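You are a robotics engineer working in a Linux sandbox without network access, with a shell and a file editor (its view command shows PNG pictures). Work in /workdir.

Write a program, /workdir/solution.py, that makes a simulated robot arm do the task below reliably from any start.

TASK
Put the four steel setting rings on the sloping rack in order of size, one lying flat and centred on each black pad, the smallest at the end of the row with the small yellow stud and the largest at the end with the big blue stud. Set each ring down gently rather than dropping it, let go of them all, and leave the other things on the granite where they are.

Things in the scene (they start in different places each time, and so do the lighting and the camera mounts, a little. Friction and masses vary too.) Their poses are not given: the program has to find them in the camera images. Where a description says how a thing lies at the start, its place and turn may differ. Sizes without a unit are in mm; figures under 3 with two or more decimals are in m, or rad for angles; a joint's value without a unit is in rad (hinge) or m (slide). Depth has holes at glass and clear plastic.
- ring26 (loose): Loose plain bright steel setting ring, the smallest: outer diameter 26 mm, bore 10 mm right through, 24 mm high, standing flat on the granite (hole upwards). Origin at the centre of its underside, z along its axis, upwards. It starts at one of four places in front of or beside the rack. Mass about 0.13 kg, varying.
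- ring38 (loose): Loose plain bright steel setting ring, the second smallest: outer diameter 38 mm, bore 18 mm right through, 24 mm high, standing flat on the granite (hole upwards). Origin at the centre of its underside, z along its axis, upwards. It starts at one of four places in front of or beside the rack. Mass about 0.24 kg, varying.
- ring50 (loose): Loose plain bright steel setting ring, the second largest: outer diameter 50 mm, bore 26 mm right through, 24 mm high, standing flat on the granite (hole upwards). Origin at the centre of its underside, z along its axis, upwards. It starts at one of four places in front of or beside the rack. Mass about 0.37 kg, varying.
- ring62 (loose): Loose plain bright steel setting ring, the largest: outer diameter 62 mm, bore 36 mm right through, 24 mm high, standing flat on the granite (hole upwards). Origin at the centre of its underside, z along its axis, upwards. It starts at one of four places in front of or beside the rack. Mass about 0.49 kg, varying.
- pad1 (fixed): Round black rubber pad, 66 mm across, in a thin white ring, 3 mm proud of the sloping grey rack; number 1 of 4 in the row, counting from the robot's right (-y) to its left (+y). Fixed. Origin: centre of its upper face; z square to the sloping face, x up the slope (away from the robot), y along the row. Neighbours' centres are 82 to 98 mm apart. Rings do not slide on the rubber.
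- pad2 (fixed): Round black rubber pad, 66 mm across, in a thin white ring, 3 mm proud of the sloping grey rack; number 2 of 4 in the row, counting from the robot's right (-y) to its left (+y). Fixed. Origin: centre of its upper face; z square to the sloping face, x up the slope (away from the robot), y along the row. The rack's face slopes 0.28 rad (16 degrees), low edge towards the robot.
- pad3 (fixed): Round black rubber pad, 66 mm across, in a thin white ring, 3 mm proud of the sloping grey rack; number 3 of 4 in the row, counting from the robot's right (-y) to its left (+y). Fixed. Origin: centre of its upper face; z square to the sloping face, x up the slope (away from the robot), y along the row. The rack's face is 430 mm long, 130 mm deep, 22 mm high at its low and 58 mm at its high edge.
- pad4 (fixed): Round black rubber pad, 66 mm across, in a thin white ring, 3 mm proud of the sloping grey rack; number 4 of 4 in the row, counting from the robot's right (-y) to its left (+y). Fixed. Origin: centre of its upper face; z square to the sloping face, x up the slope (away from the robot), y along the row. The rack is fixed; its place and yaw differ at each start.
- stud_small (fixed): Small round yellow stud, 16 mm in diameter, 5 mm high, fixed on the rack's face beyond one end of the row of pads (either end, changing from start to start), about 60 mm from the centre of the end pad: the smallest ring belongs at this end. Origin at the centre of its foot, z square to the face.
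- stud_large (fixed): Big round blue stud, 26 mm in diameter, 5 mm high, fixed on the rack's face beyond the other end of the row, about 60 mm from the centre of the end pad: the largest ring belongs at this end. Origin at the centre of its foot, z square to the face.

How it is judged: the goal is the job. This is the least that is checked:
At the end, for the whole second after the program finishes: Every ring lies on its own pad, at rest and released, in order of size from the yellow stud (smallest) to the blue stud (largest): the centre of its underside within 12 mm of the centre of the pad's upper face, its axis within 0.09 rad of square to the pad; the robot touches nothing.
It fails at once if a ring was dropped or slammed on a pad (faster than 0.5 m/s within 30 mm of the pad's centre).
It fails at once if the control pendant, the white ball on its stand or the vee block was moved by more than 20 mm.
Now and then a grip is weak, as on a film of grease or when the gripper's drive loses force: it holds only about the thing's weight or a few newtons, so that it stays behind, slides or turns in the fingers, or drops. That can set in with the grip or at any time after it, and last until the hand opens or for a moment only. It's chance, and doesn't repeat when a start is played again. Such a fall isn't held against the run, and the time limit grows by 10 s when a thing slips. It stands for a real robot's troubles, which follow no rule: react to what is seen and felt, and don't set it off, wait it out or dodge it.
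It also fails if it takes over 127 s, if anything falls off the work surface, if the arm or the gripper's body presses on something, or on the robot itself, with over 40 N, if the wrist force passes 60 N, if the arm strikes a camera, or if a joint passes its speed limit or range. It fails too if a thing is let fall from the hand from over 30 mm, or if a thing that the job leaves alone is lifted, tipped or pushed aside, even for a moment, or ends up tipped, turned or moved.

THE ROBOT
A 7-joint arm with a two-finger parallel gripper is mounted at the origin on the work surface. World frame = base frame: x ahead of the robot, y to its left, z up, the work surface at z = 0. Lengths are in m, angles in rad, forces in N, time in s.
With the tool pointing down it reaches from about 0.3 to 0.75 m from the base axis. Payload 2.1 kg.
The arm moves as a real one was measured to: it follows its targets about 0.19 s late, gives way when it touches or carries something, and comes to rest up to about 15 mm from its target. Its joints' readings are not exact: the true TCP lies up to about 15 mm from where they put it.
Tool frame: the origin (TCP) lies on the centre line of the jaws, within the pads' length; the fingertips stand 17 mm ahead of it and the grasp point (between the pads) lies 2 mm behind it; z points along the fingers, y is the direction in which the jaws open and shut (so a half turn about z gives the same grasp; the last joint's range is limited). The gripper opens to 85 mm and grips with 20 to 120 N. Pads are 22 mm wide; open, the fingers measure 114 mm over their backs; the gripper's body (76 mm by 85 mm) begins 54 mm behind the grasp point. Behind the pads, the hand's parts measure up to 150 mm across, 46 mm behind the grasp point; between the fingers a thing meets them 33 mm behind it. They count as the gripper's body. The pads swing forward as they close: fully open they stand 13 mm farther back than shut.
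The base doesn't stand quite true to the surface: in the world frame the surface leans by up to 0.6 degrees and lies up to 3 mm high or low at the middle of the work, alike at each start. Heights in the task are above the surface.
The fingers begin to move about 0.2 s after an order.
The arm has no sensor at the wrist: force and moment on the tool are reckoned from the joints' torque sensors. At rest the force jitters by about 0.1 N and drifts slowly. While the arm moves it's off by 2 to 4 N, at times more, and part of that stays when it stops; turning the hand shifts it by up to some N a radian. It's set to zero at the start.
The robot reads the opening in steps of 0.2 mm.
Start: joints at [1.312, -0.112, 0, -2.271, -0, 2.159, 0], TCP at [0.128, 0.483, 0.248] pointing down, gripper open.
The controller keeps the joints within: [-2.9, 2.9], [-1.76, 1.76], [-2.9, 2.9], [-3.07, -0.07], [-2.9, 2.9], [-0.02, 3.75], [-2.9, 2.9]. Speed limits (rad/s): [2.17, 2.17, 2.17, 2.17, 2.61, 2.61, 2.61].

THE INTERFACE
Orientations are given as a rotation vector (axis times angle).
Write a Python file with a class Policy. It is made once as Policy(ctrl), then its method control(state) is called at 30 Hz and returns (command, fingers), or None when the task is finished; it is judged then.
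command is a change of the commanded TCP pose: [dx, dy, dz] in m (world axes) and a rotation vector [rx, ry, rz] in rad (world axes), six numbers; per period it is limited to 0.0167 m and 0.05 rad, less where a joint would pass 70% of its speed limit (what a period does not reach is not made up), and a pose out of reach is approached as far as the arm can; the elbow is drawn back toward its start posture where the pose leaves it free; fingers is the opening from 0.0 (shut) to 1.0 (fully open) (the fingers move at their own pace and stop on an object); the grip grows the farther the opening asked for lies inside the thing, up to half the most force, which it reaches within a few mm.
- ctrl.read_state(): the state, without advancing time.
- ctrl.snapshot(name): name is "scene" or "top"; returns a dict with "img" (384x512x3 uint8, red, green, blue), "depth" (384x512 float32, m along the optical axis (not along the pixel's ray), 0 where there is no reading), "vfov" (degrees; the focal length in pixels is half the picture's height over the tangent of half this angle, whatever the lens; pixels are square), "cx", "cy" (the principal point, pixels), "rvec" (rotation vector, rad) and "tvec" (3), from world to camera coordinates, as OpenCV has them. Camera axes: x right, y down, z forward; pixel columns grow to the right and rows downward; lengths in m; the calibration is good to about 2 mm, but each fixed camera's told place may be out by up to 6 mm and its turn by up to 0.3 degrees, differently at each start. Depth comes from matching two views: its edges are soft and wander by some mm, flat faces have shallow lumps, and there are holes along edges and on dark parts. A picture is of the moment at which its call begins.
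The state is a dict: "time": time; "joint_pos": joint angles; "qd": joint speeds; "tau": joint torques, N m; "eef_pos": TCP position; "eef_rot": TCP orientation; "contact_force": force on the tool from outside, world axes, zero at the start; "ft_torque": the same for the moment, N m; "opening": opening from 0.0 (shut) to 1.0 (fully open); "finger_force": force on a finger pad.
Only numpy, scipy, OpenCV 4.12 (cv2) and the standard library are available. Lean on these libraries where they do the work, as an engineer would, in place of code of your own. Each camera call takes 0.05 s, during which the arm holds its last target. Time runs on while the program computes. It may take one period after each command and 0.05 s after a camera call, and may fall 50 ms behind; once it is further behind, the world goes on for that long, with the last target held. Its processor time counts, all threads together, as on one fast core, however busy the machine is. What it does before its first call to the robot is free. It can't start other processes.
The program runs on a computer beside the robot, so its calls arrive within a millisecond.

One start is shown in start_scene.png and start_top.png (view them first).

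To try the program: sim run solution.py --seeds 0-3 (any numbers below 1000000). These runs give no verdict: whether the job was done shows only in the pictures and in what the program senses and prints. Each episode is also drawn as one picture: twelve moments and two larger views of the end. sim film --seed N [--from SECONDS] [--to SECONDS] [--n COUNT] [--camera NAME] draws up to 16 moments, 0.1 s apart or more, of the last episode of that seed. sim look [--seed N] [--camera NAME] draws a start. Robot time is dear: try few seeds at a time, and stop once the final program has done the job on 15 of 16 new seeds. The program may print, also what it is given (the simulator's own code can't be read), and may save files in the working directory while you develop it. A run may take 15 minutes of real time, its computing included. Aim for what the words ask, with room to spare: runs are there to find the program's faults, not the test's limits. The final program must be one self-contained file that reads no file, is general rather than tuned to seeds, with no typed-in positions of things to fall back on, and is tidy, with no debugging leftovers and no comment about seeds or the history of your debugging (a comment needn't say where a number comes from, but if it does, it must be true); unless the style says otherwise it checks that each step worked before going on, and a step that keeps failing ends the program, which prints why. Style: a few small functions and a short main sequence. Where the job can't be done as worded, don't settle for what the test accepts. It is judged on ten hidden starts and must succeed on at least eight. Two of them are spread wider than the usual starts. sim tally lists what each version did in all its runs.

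View /workdir/start_scene.png

View /workdir/start_top.png

```bash
cd /workdir; ls -la; sim --help; sim run --help; sim look --help; sim film --help; python3 -c "import numpy, scipy, cv2; print(numpy.__version__, scipy.__version__, cv2.__version__)"; nproc
```

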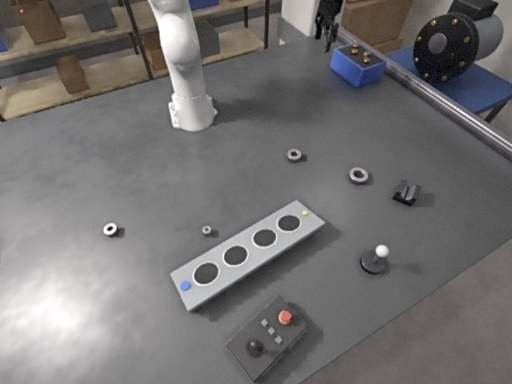

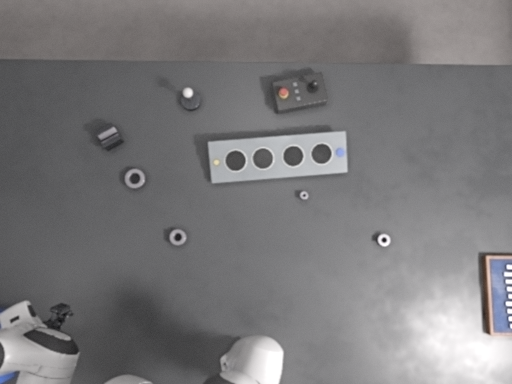

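```text
total 488
drwxr-xr-x  3 agent agent   4096 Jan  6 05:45 .
drwxr-xr-x 23 root  root    4096 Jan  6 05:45 ..
drwxr-xr-x  2 agent agent   4096 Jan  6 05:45 pics
-rw-r--r--  1 agent agent 264500 Jan  1  1970 start_scene.png
-rw-r--r--  1 agent agent 219250 Jan  1  1970 start_top.png
usage: sim [-h] {run,look,film,tally} ...

positional arguments:
  {run,look,film,tally}

options:
  -h, --help            show this help message and exit
usage: sim run [-h] [--seeds SEEDS] [--film] program

positional arguments:
  program

options:
  -h, --help     show this help message and exit
  --seeds SEEDS
  --film
usage: sim look [-h] [--seed SEED] [--camera CAMERA]

options:
  -h, --help       show this help message and exit
  --seed SEED
  --camera CAMERA
usage: sim film [-h] [--seed SEED] [--from START] [--to STOP] [--n N]
                [--camera CAMERA]

options:
  -h, --help       show this help message and exit
  --seed SEED
  --from START
  --to STOP
  --n N
  --camera CAMERA
2.3.5 1.16.1 4.12.0
4
```

```bash
cd /workdir; mkdir -p data; cat > cap.py <<'E'
import numpy as np, pickle, time, os
class Policy:
    def __init__(s, ctrl):
        s.c=ctrl
        d={'state':ctrl.read_state()}
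        for n in ('top','scene'):
            d[n]=[ctrl.snapshot(n) for _ in range(4)]
        k=len(os.listdir('/workdir/data'))
        pickle.dump(d,open('/workdir/data/cap%d_%d.pkl'%(k,os.getpid()),'wb'))
        print(d['state'])
        for n in ('top','scene'):
            print({k:v for k,v in d[n][0].items() if k not in('img','depth')})
    def control(s,st): return None
E
time sim run cap.py --seeds 0-5; ls data pics
```

```text
seed 0: ran (1.7 s)
  peaks (forces smoothed over 0.04 s; joint_speed as a share of its limit): {'wrist_N': 0.04, 'joint_speed': 0.0}
  printed:
    {'time': 0.0, 'joint_pos': array([ 1.31199844e+00, -1.11779694e-01, -9.20540852e-07, -2.27023888e+00,
           -2.55836039e-07,  2.15931653e+00,  2.67956428e-06]), 'qd': array([-2.30802005e-03, -9.70384706e-04, -2.05709263e-03,  2.04775683e-06,
            8.30448836e-04,  2.97042100e-03,  3.90566941e-04]), 'tau': array([ -0.14887199, -26.15859543,  -0.24165133,  22.27768993,
             0.57392179,   2.40540861,   0.05637927]), 'eef_pos': array([0.12803176, 0.48362082, 0.24866945]), 'eef_rot': array([-2.48910891e+00, -1.91589541e+00, -1.06710944e-03]), 'contact_force': array([0., 0., 0.]), 'ft_torque': array([-0.00147392, -0.00095338, -0.002217  ]), 'finger_force': 0.0, 'opening': 1.0003278688524588}
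    {'vfov': 44.9771355147711, 'cx': 253.6705361345611, 'cy': 195.4780755617882, 'rvec': array([ 2.15126813, -2.1668477 ,  0.1350988 ]), 'tvec': array([-0.00938491,  0.50778305,  1.41546794])}
    {'vfov': 68.08438990610125, 'cx': 255.40746218544723, 'cy': 195.85226889780756, 'rvec': array([ 2.2124952 ,  1.35466714, -0.42131563]), 'tvec': array([-0.22450057, -0.3293359 ,  1.16772444])}
seed 1: ran (1.7 s)
  peaks (forces smoothed over 0.04 s; joint_speed as a share of its limit): {'wrist_N': 0.04, 'joint_speed': 0.0}
  printed:
    {'time': 0.0, 'joint_pos': array([ 1.31200022e+00, -1.11778060e-01, -3.40646072e-06, -2.27024065e+00,
            2.47711518e-07,  2.15932124e+00, -8.43769599e-07]), 'qd': array([-0.00198246, -0.00014359,  0.00219041,  0.00192802,  0.00110991,
            0.00128054,  0.00102839]), 'tau': array([ -0.14467176, -26.12734174,  -0.22662654,  22.31489397,
             0.60176219,   2.41741222,   0.05588992]), 'eef_pos': array([0.12803208, 0.48362113, 0.24866824]), 'eef_rot': array([-2.48910539e+00, -1.91589777e+00, -1.06807036e-03]), 'contact_force': array([0., 0., 0.]), 'ft_torque': array([ 0.00218776, -0.0050055 ,  0.00148093]), 'finger_force': 0.0, 'opening': 1.0003278688524588}
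    {'vfov': 44.9771355147711, 'cx': 253.6705361345611, 'cy': 195.4780755617882, 'rvec': array([ 2.13118908, -2.17484831,  0.13754231]), 'tvec': array([0.01308935, 0.50317766, 1.43502448])}
    {'vfov': 68.08438990610125, 'cx': 255.40746218544723, 'cy': 195.85226889780756, 'rvec': array([ 2.20725356,  1.28146879, -0.42089081]), 'tvec': array([-0.25428671, -0.30943777,  1.14851911])}
seed 2: ran (1.7 s)
  peaks (forces smoothed over 0.04 s; joint_speed as a share of its limit): {'wrist_N': 0.04, 'joint_speed': 0.0}
  printed:
    {'time': 0.0, 'joint_pos': array([ 1.31200262e+00, -1.11777999e-01, -2.25999876e-06, -2.27023905e+00,
           -1.69165660e-06,  2.15932267e+00,  3.44191154e-07]), 'qd': array([ 0.00130609,  0.00074467,  0.00112087, -0.00162099,  0.00083508,
            0.00014458,  0.00034021]), 'tau': array([-1.49435817e-01, -2.61560291e+01, -2.73337665e-01,  2.22773490e+01,
            5.82484076e-01,  2.40752976e+00,  2.25734533e-02]), 'eef_pos': array([0.12803096, 0.48362249, 0.24866907]), 'eef_rot': array([-2.48910176e+00, -1.91590177e+00, -1.07344171e-03]), 'contact_force': array([0., 0., 0.]), 'ft_torque': array([ 0.00055098,  0.0028745 , -0.00156556]), 'finger_force': 0.0, 'opening': 1.0003278688524588}
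    {'vfov': 44.9771355147711, 'cx': 253.6705361345611, 'cy': 195.4780755617882, 'rvec': array([ 2.18299989, -2.14824449,  0.1609026 ]), 'tvec': array([-0.01981674,  0.51110793,  1.44024631])}
    {'vfov': 68.08438990610125, 'cx': 255.40746218544723, 'cy': 195.85226889780756, 'rvec': array([ 2.20748293,  1.37239133, -0.44621173]), 'tvec': array([-0.21007783, -0.34864196,  1.16976926])}
seed 3: ran (1.7 s)
  peaks (forces smoothed over 0.04 s; joint_speed as a share of its limit): {'wrist_N': 0.04, 'joint_speed': 0.0}
  printed:
    {'time': 0.0, 'joint_pos': array([ 1.31200089e+00, -1.11778320e-01, -4.04039586e-06, -2.27023925e+00,
            2.64683035e-06,  2.15932030e+00,  9.06278868e-07]), 'qd': array([ 1.43991075e-04,  1.18406070e-03, -6.52657519e-04, -1.10264078e-03,
           -2.43518631e-04, -1.76394925e-03,  4.98789433e-05]), 'tau': array([ -0.11770516, -26.14268268,  -0.25702045,  22.2488065 ,
             0.58167154,   2.42567019,   0.06241271]), 'eef_pos': array([0.12803175, 0.48362158, 0.24866893]), 'eef_rot': array([-2.48910665e+00, -1.91589272e+00, -1.06699260e-03]), 'contact_force': array([0., 0., 0.]), 'ft_torque': array([-0.00145605, -0.00202417, -0.00309531]), 'finger_force': 0.0, 'opening': 1.0003278688524588}
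    {'vfov': 44.9771355147711, 'cx': 253.6705361345611, 'cy': 195.4780755617882, 'rvec': array([ 2.19111773, -2.14118774,  0.10426427]), 'tvec': array([5.90370644e-04, 4.88045874e-01, 1.45210404e+00])}
    {'vfov': 68.08438990610125, 'cx': 255.40746218544723, 'cy': 195.85226889780756, 'rvec': array([ 2.21043226,  1.35074564, -0.43413209]), 'tvec': array([-0.21834299, -0.34510231,  1.1725083 ])}
seed 4: ran (1.7 s)
  peaks (forces smoothed over 0.04 s; joint_speed as a share of its limit): {'wrist_N': 0.04, 'joint_speed': 0.0}
  printed:
    {'time': 0.0, 'joint_pos': array([ 1.31200064e+00, -1.11777985e-01, -2.76335956e-06, -2.27023782e+00,
            6.19549990e-07,  2.15932018e+00, -2.96194844e-06]), 'qd': array([-7.25407329e-04, -1.03699494e-03, -1.23538369e-03,  5.27104368e-04,
            6.10334195e-04, -8.55314390e-04,  4.41066324e-05]), 'tau': array([-1.38219883e-01, -2.61813229e+01, -2.68441568e-01,  2.22830806e+01,
            5.67453840e-01,  2.44867462e+00,  1.50022479e-02]), 'eef_pos': array([0.12803174, 0.48362212, 0.2486694 ]), 'eef_rot': array([-2.48910157e+00, -1.91590072e+00, -1.06995728e-03]), 'contact_force': array([0., 0., 0.]), 'ft_torque': array([ 0.00574929, -0.00412938,  0.00617408]), 'finger_force': 0.0, 'opening': 1.0003278688524588}
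    {'vfov': 44.9771355147711, 'cx': 253.6705361345611, 'cy': 195.4780755617882, 'rvec': array([ 2.1598866 , -2.13581527,  0.12974631]), 'tvec': array([2.43312153e-04, 5.07651153e-01, 1.43730924e+00])}
    {'vfov': 68.08438990610125, 'cx': 255.40746218544723, 'cy': 195.85226889780756, 'rvec': array([ 2.18212253,  1.34451036, -0.45769192]), 'tvec': array([-0.22995963, -0.29974015,  1.17579643])}
seed 5: ran (1.7 s)
  peaks (forces smoothed over 0.04 s; joint_speed as a share of its limit): {'wrist_N': 0.04, 'joint_speed': 0.0}
  printed:
    {'time': 0.0, 'joint_pos': array([ 1.31200102e+00, -1.11779876e-01, -3.22686023e-06, -2.27024197e+00,
            9.58173120e-07,  2.15931794e+00, -3.50184210e-06]), 'qd': array([-1.17368981e-03, -2.02181875e-03,  4.63686912e-04, -3.26575765e-05,
            7.37804957e-04, -3.21722790e-03, -1.24667121e-03]), 'tau': array([ -0.12518404, -26.18891384,  -0.23979706,  22.2344206 ,
             0.56181404,   2.39976795,   0.06913344]), 'eef_pos': array([0.12803117, 0.48362008, 0.24866826]), 'eef_rot': array([-2.48910327e+00, -1.91590258e+00, -1.06404176e-03]), 'contact_force': array([0., 0., 0.]), 'ft_torque': array([-0.00048588,  0.00130055,  0.00208479]), 'finger_force': 0.0, 'opening': 1.0003278688524588}
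    {'vfov': 44.9771355147711, 'cx': 253.6705361345611, 'cy': 195.4780755617882, 'rvec': array([ 2.1502403 , -2.18327515,  0.14548775]), 'tvec': array([-0.00218685,  0.49667878,  1.43029912])}
    {'vfov': 68.08438990610125, 'cx': 255.40746218544723, 'cy': 195.85226889780756, 'rvec': array([ 2.21040113,  1.33787842, -0.41226904]), 'tvec': array([-0.23399617, -0.33694391,  1.16182959])}
6 run
data:
cap0_872.pkl
cap1_869.pkl
cap2_866.pkl
cap3_868.pkl
cap4_2227.pkl
cap5_2230.pkl

pics:

real	0m11.983s
user	0m0.036s
sys	0m0.000s
```

```bash
cd /workdir; cat > view.py <<'E'
import numpy as np, pickle, glob, cv2
from scipy.spatial.transform import Rotation as R
def cloud(s):
    h,w=s['depth'].shape; f=h/2/np.tan(np.radians(s['vfov'])/2)
    v,u=np.mgrid[:h,:w]; d=s['depth']
    P=np.dstack([(u-s['cx'])/f*d,(v-s['cy'])/f*d,d])
    return (P-s['tvec'])@R.from_rotvec(s['rvec']).as_matrix()
if __name__=='__main__':
  fs=sorted(glob.glob('data/cap*'))
  for n in('top','scene'):
    ims=[pickle.load(open(f,'rb'))[n][0]['img'][...,::-1] for f in fs]
    cv2.imwrite(f'pics/all_{n}.png',np.vstack([np.hstack(ims[:3]),np.hstack(ims[3:6])]))
  d=pickle.load(open(fs[0],'rb'))
  out=[]
  for n in('top','scene'):
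    s=d[n][0]; P=cloud(s); z=P[...,2]
    print(n,'cam at',-R.from_rotvec(s['rvec']).as_matrix().T@s['tvec'], 'frame diff',np.median(np.abs(d[n][0]['depth']-d[n][1]['depth'])), np.std(d[n][0]['img'].astype(float)-d[n][1]['img']))
    c=cv2.applyColorMap(np.clip((z+.015)/.075*255,0,255).astype(np.uint8),cv2.COLORMAP_TURBO); c[s['depth']==0]=0
    out.append(np.hstack([s['img'][...,::-1],c]))
  cv2.imwrite('pics/d.png',cv2.resize(np.vstack(out),None,fx=1.8,fy=1.8,interpolation=cv2.INTER_NEAREST))
E
python3 view.py
```

View /workdir/pics/all_top.png

View /workdir/pics/all_scene.png

View /workdir/pics/d.png

```text
top cam at [0.33763191 0.00153511 1.49425486] frame diff 0.0035286546 1.9892760986897853
scene cam at [ 0.95244075 -0.23474429  0.76111544] frame diff 0.0019626617 2.4447576169886154
```

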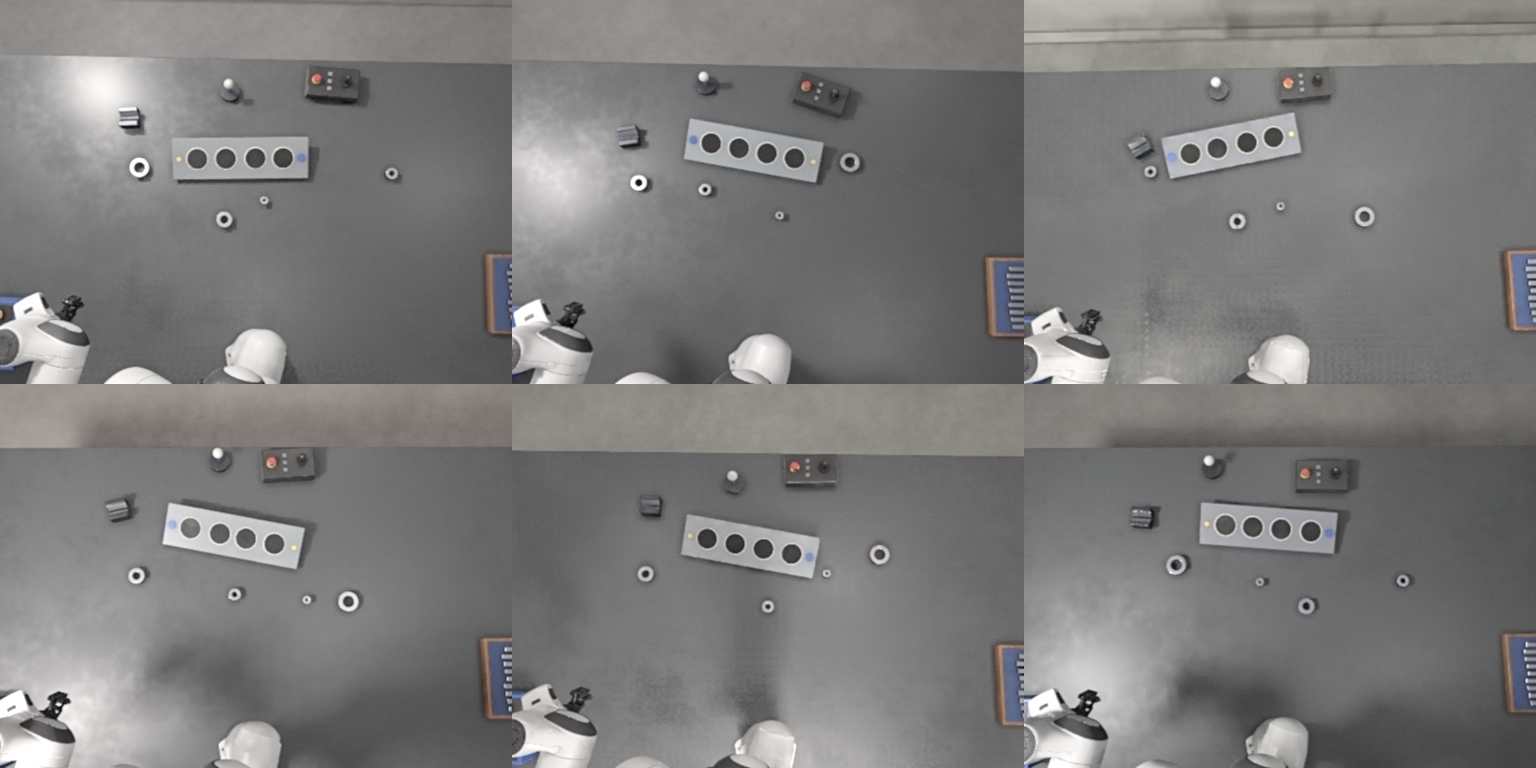

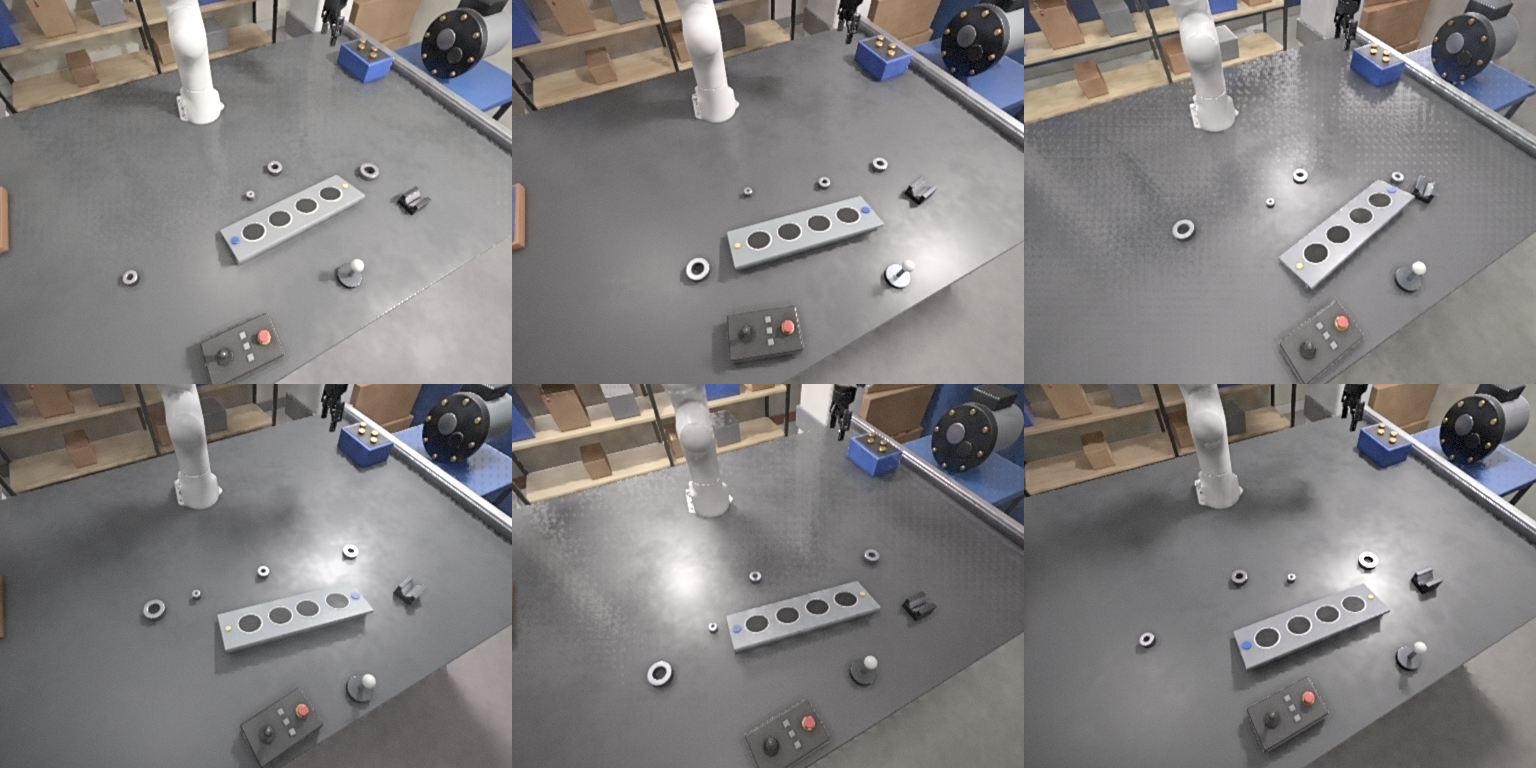

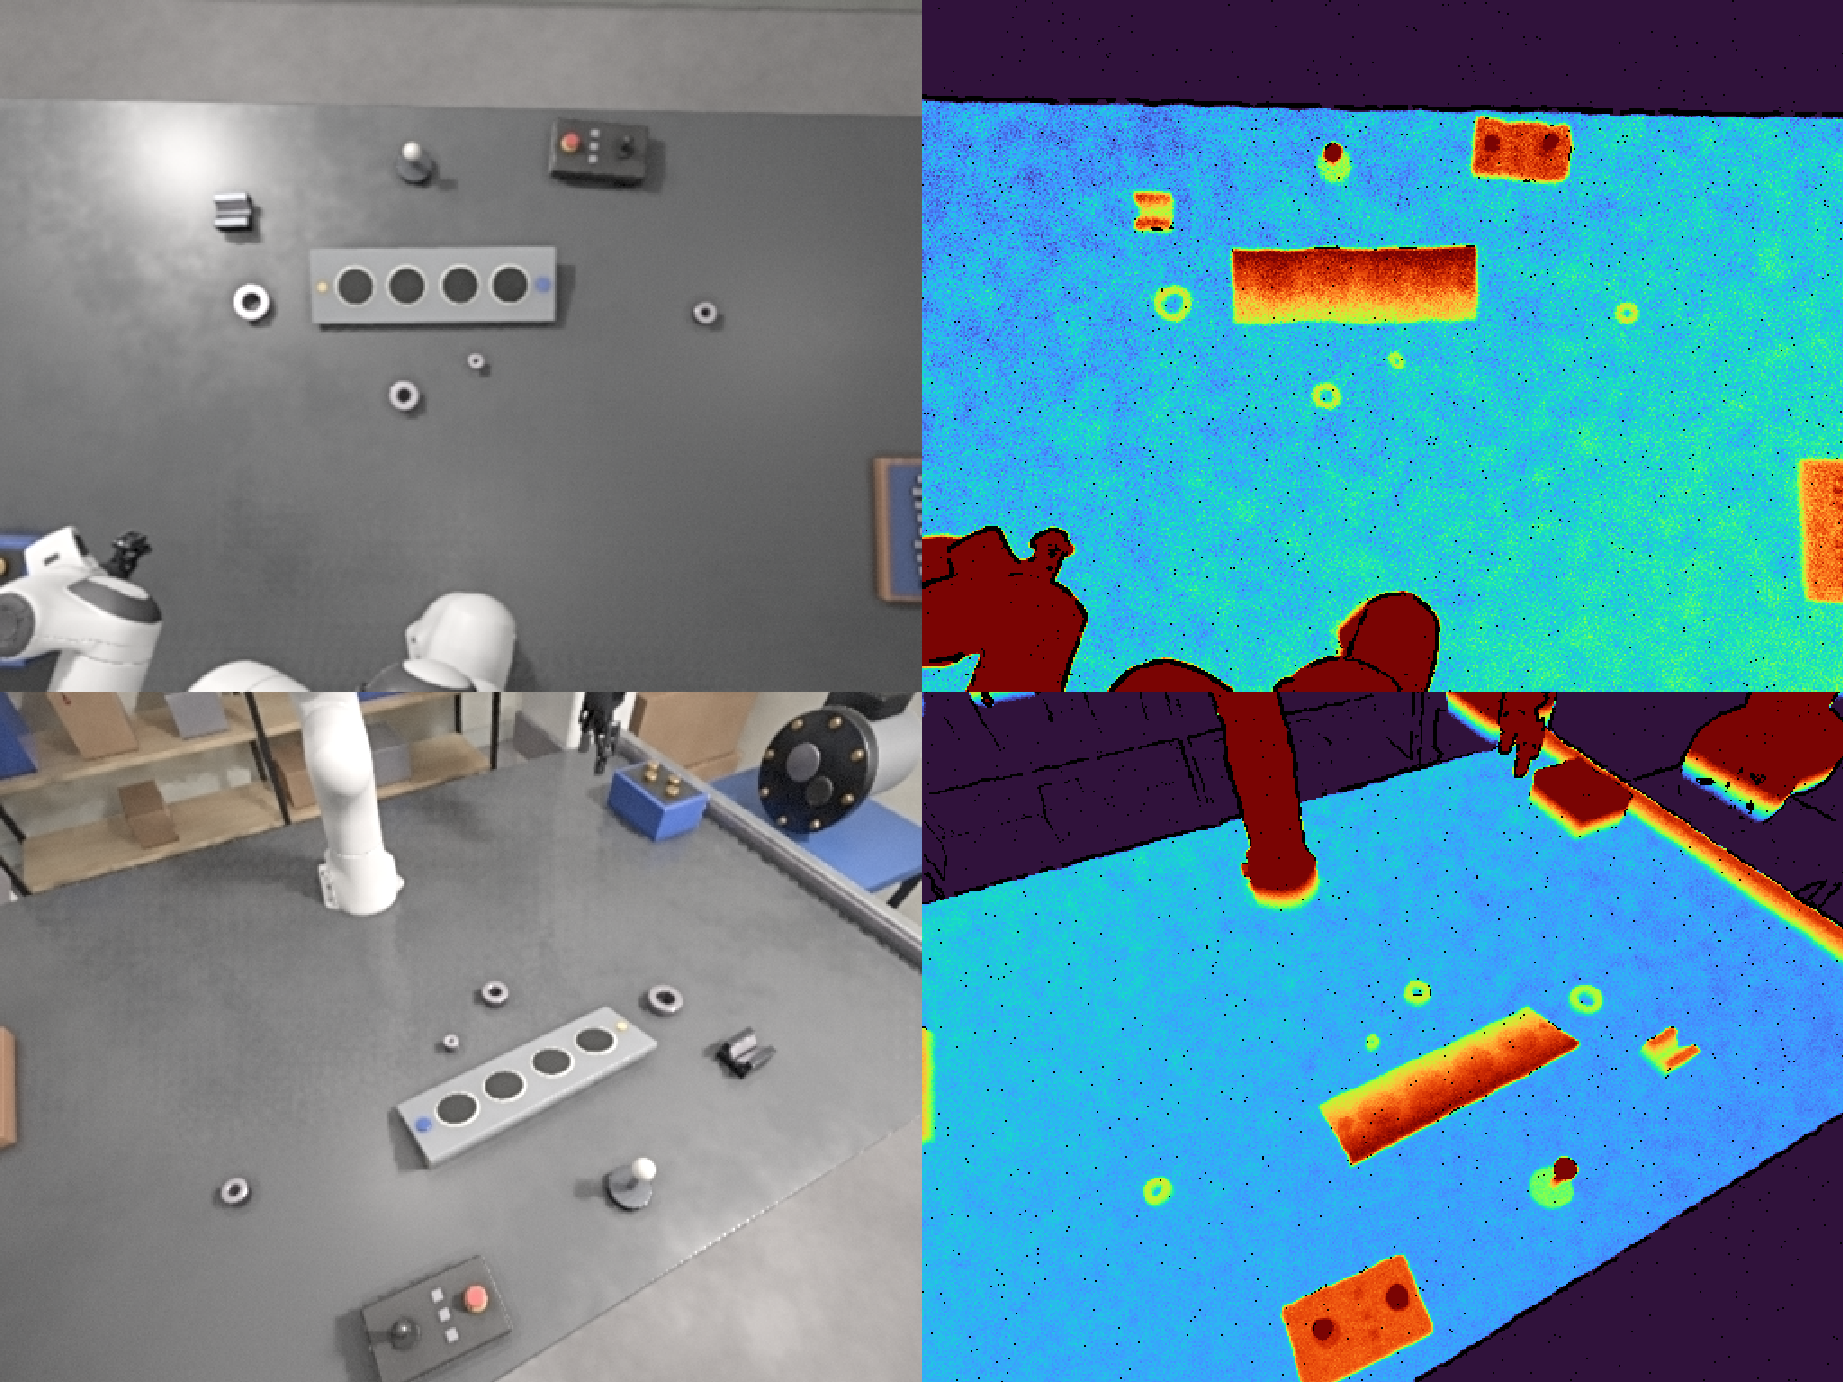

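```bash
cd /workdir; cat > ex1.py <<'E'
import numpy as np, pickle, os
from scipy.spatial.transform import Rotation as R
def down(yaw): return R.from_euler('z',yaw)*R.from_euler('x',np.pi)
class Policy:
    def __init__(s, ctrl):
        s.c=ctrl; s.st=ctrl.read_state(); s.p=s.st['eef_pos'].copy(); s.r=R.from_rotvec(s.st['eef_rot']); s.f=1.
        s.log=[]; s.snaps=[]; s.g=s.main()
    def step(s,p,r):
        c=np.r_[p-s.p,(r*s.r.inv()).as_rotvec()]; s.p=p.copy(); s.r=r
        s.log.append((s.st,p.copy(),r.as_rotvec()))
        yield c,s.f
    def move(s,p,r,v=.25):
        p=np.array(p,float);p0,r0=s.p.copy(),s.r; w=(r*r0.inv()).as_rotvec()
        n=int(30*max(np.linalg.norm(p-p0)/v,np.linalg.norm(w)/.8,.4))+1
        for i in range(1,n+1):
            a=(1-np.cos(np.pi*i/n))/2
            yield from s.step(p0+a*(p-p0),R.from_rotvec(a*w)*r0)
    def wait(s,t):
        for _ in range(int(t*30)): yield from s.step(s.p,s.r)
    def snap(s,tag):
        s.snaps.append((tag,s.c.read_state(),[s.c.snapshot('scene') for _ in range(3)],s.c.snapshot('top')))
        print(tag,np.round(1000*(s.st['eef_pos']-s.p),1),np.round((R.from_rotvec(s.st['eef_rot'])*s.r.inv()).as_rotvec(),3),np.round(s.st['contact_force'],1),np.round(s.st['joint_pos'],2))
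    def main(s):
        s.snap('start')
        print(s.r.as_matrix())
        for p,yaw in [((.45,.3,.1),0),((.4,.05,.07),0),((.4,.05,.07),-.8),((.4,.05,.07),.8),((.45,-.35,.07),0)]:
            s.f=1.
            yield from s.move(p,down(yaw)); yield from s.wait(1); s.snap('open')
            s.f=0.; yield from s.wait(1.2); s.snap('shut')
        yield from s.move((.5,-.1,.15),down(0))
        yield from s.move((.56,0,.12),R.from_euler('y',-.28)*down(0)); yield from s.wait(1); s.snap('rack')
        for d in ([1,0,0],[-1,0,0],[0,1,0],[0,-1,0],[0,0,1],[0,0,-1]):
            yield from s.move(s.p+.025*np.array(d),s.r,v=.02); yield from s.wait(.6)
        pickle.dump((s.log,s.snaps),open('/workdir/data/ex1.pkl','wb'))
    def control(s,st):
        s.st=st
        return next(s.g,None)
E
time sim run ex1.py --seeds 0; ls pics
```

```text
seed 0: ran (35.9 s, 0.07 s of it while the program computed)
  peaks (forces smoothed over 0.04 s; joint_speed as a share of its limit): {'wrist_N': 2.56, 'joint_speed': 0.48}
  printed:
    start [0. 0. 0.] [0. 0. 0.] [0. 0. 0.] [ 1.31 -0.11 -0.   -2.27 -0.    2.16  0.  ]
    [[ 2.55921903e-01  9.66697435e-01  2.19516410e-04]
     [ 9.66697080e-01 -2.55921997e-01  8.28760391e-04]
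     [ 8.57339623e-04  1.07935725e-07 -9.99999632e-01]]
    open [-4.2 -5.5 -0.8] [-0.009  0.009  0.014] [ 4.9 -5.5 -1.9] [ 0.79  0.24 -0.2  -2.26  0.07  2.48  0.52]
    shut [-5.4 -2.8 -1.5] [0.004 0.018 0.006] [ 5.1 -5.2 -1.5] [ 0.72  0.24 -0.13 -2.26  0.07  2.48  0.53]
    open [ 3.1  1.9 -5.3] [ 0.001  0.02  -0.018] [ 5.5 -6.  -1. ] [ 0.33  0.03 -0.2  -2.69  0.02  2.7   0.13]
    shut [ 3.   2.3 -5.4] [ 0.003  0.021 -0.019] [ 5.7 -5.7 -1.2] [ 0.26  0.03 -0.14 -2.69  0.02  2.7   0.13]
    open [ 3.   0.7 -5.5] [0.005 0.021 0.008] [  3.  -11.5  -0. ] [ 0.2   0.03 -0.07 -2.69  0.02  2.7   0.9 ]
    shut [ 3.   0.8 -5.6] [0.005 0.021 0.008] [  2.9 -11.5  -0.1] [ 0.18  0.03 -0.05 -2.69  0.02  2.7   0.9 ]
    open [ 3.   3.2 -5.4] [ 0.006  0.02  -0.023] [ 2.4 -1.1 -0.3] [ 0.16  0.03 -0.03 -2.69  0.02  2.7  -0.67]
    shut [ 3.   3.3 -5.4] [ 0.006  0.02  -0.023] [ 2.4 -1.1 -0.3] [ 0.15  0.03 -0.02 -2.69  0.02  2.7  -0.67]
    open [-0.4  2.4 -1.8] [-0.005 -0.011  0.011] [ 5.6 -6.8 -0. ] [-0.46  0.37 -0.19 -2.17  0.13  2.54 -0.76]
    shut [ 0.8  3.3 -2.9] [ 0.003 -0.014  0.007] [ 5.8 -6.4  0. ] [-0.53  0.37 -0.13 -2.16  0.1   2.54 -0.74]
    rack [-0.6 -0.1 -2.4] [ 0.009  0.015 -0.001] [ 5.5 -5.7  1.1] [-0.11  0.16  0.1  -2.42 -0.02  2.85  0.01]
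seed 0 drawn, picture: /workdir/pics/film_7_0.png
1 run
all_scene.png
all_top.png
d.png
film_7_0.png

real	0m47.774s
user	0m0.030s
sys	0m0.005s
```

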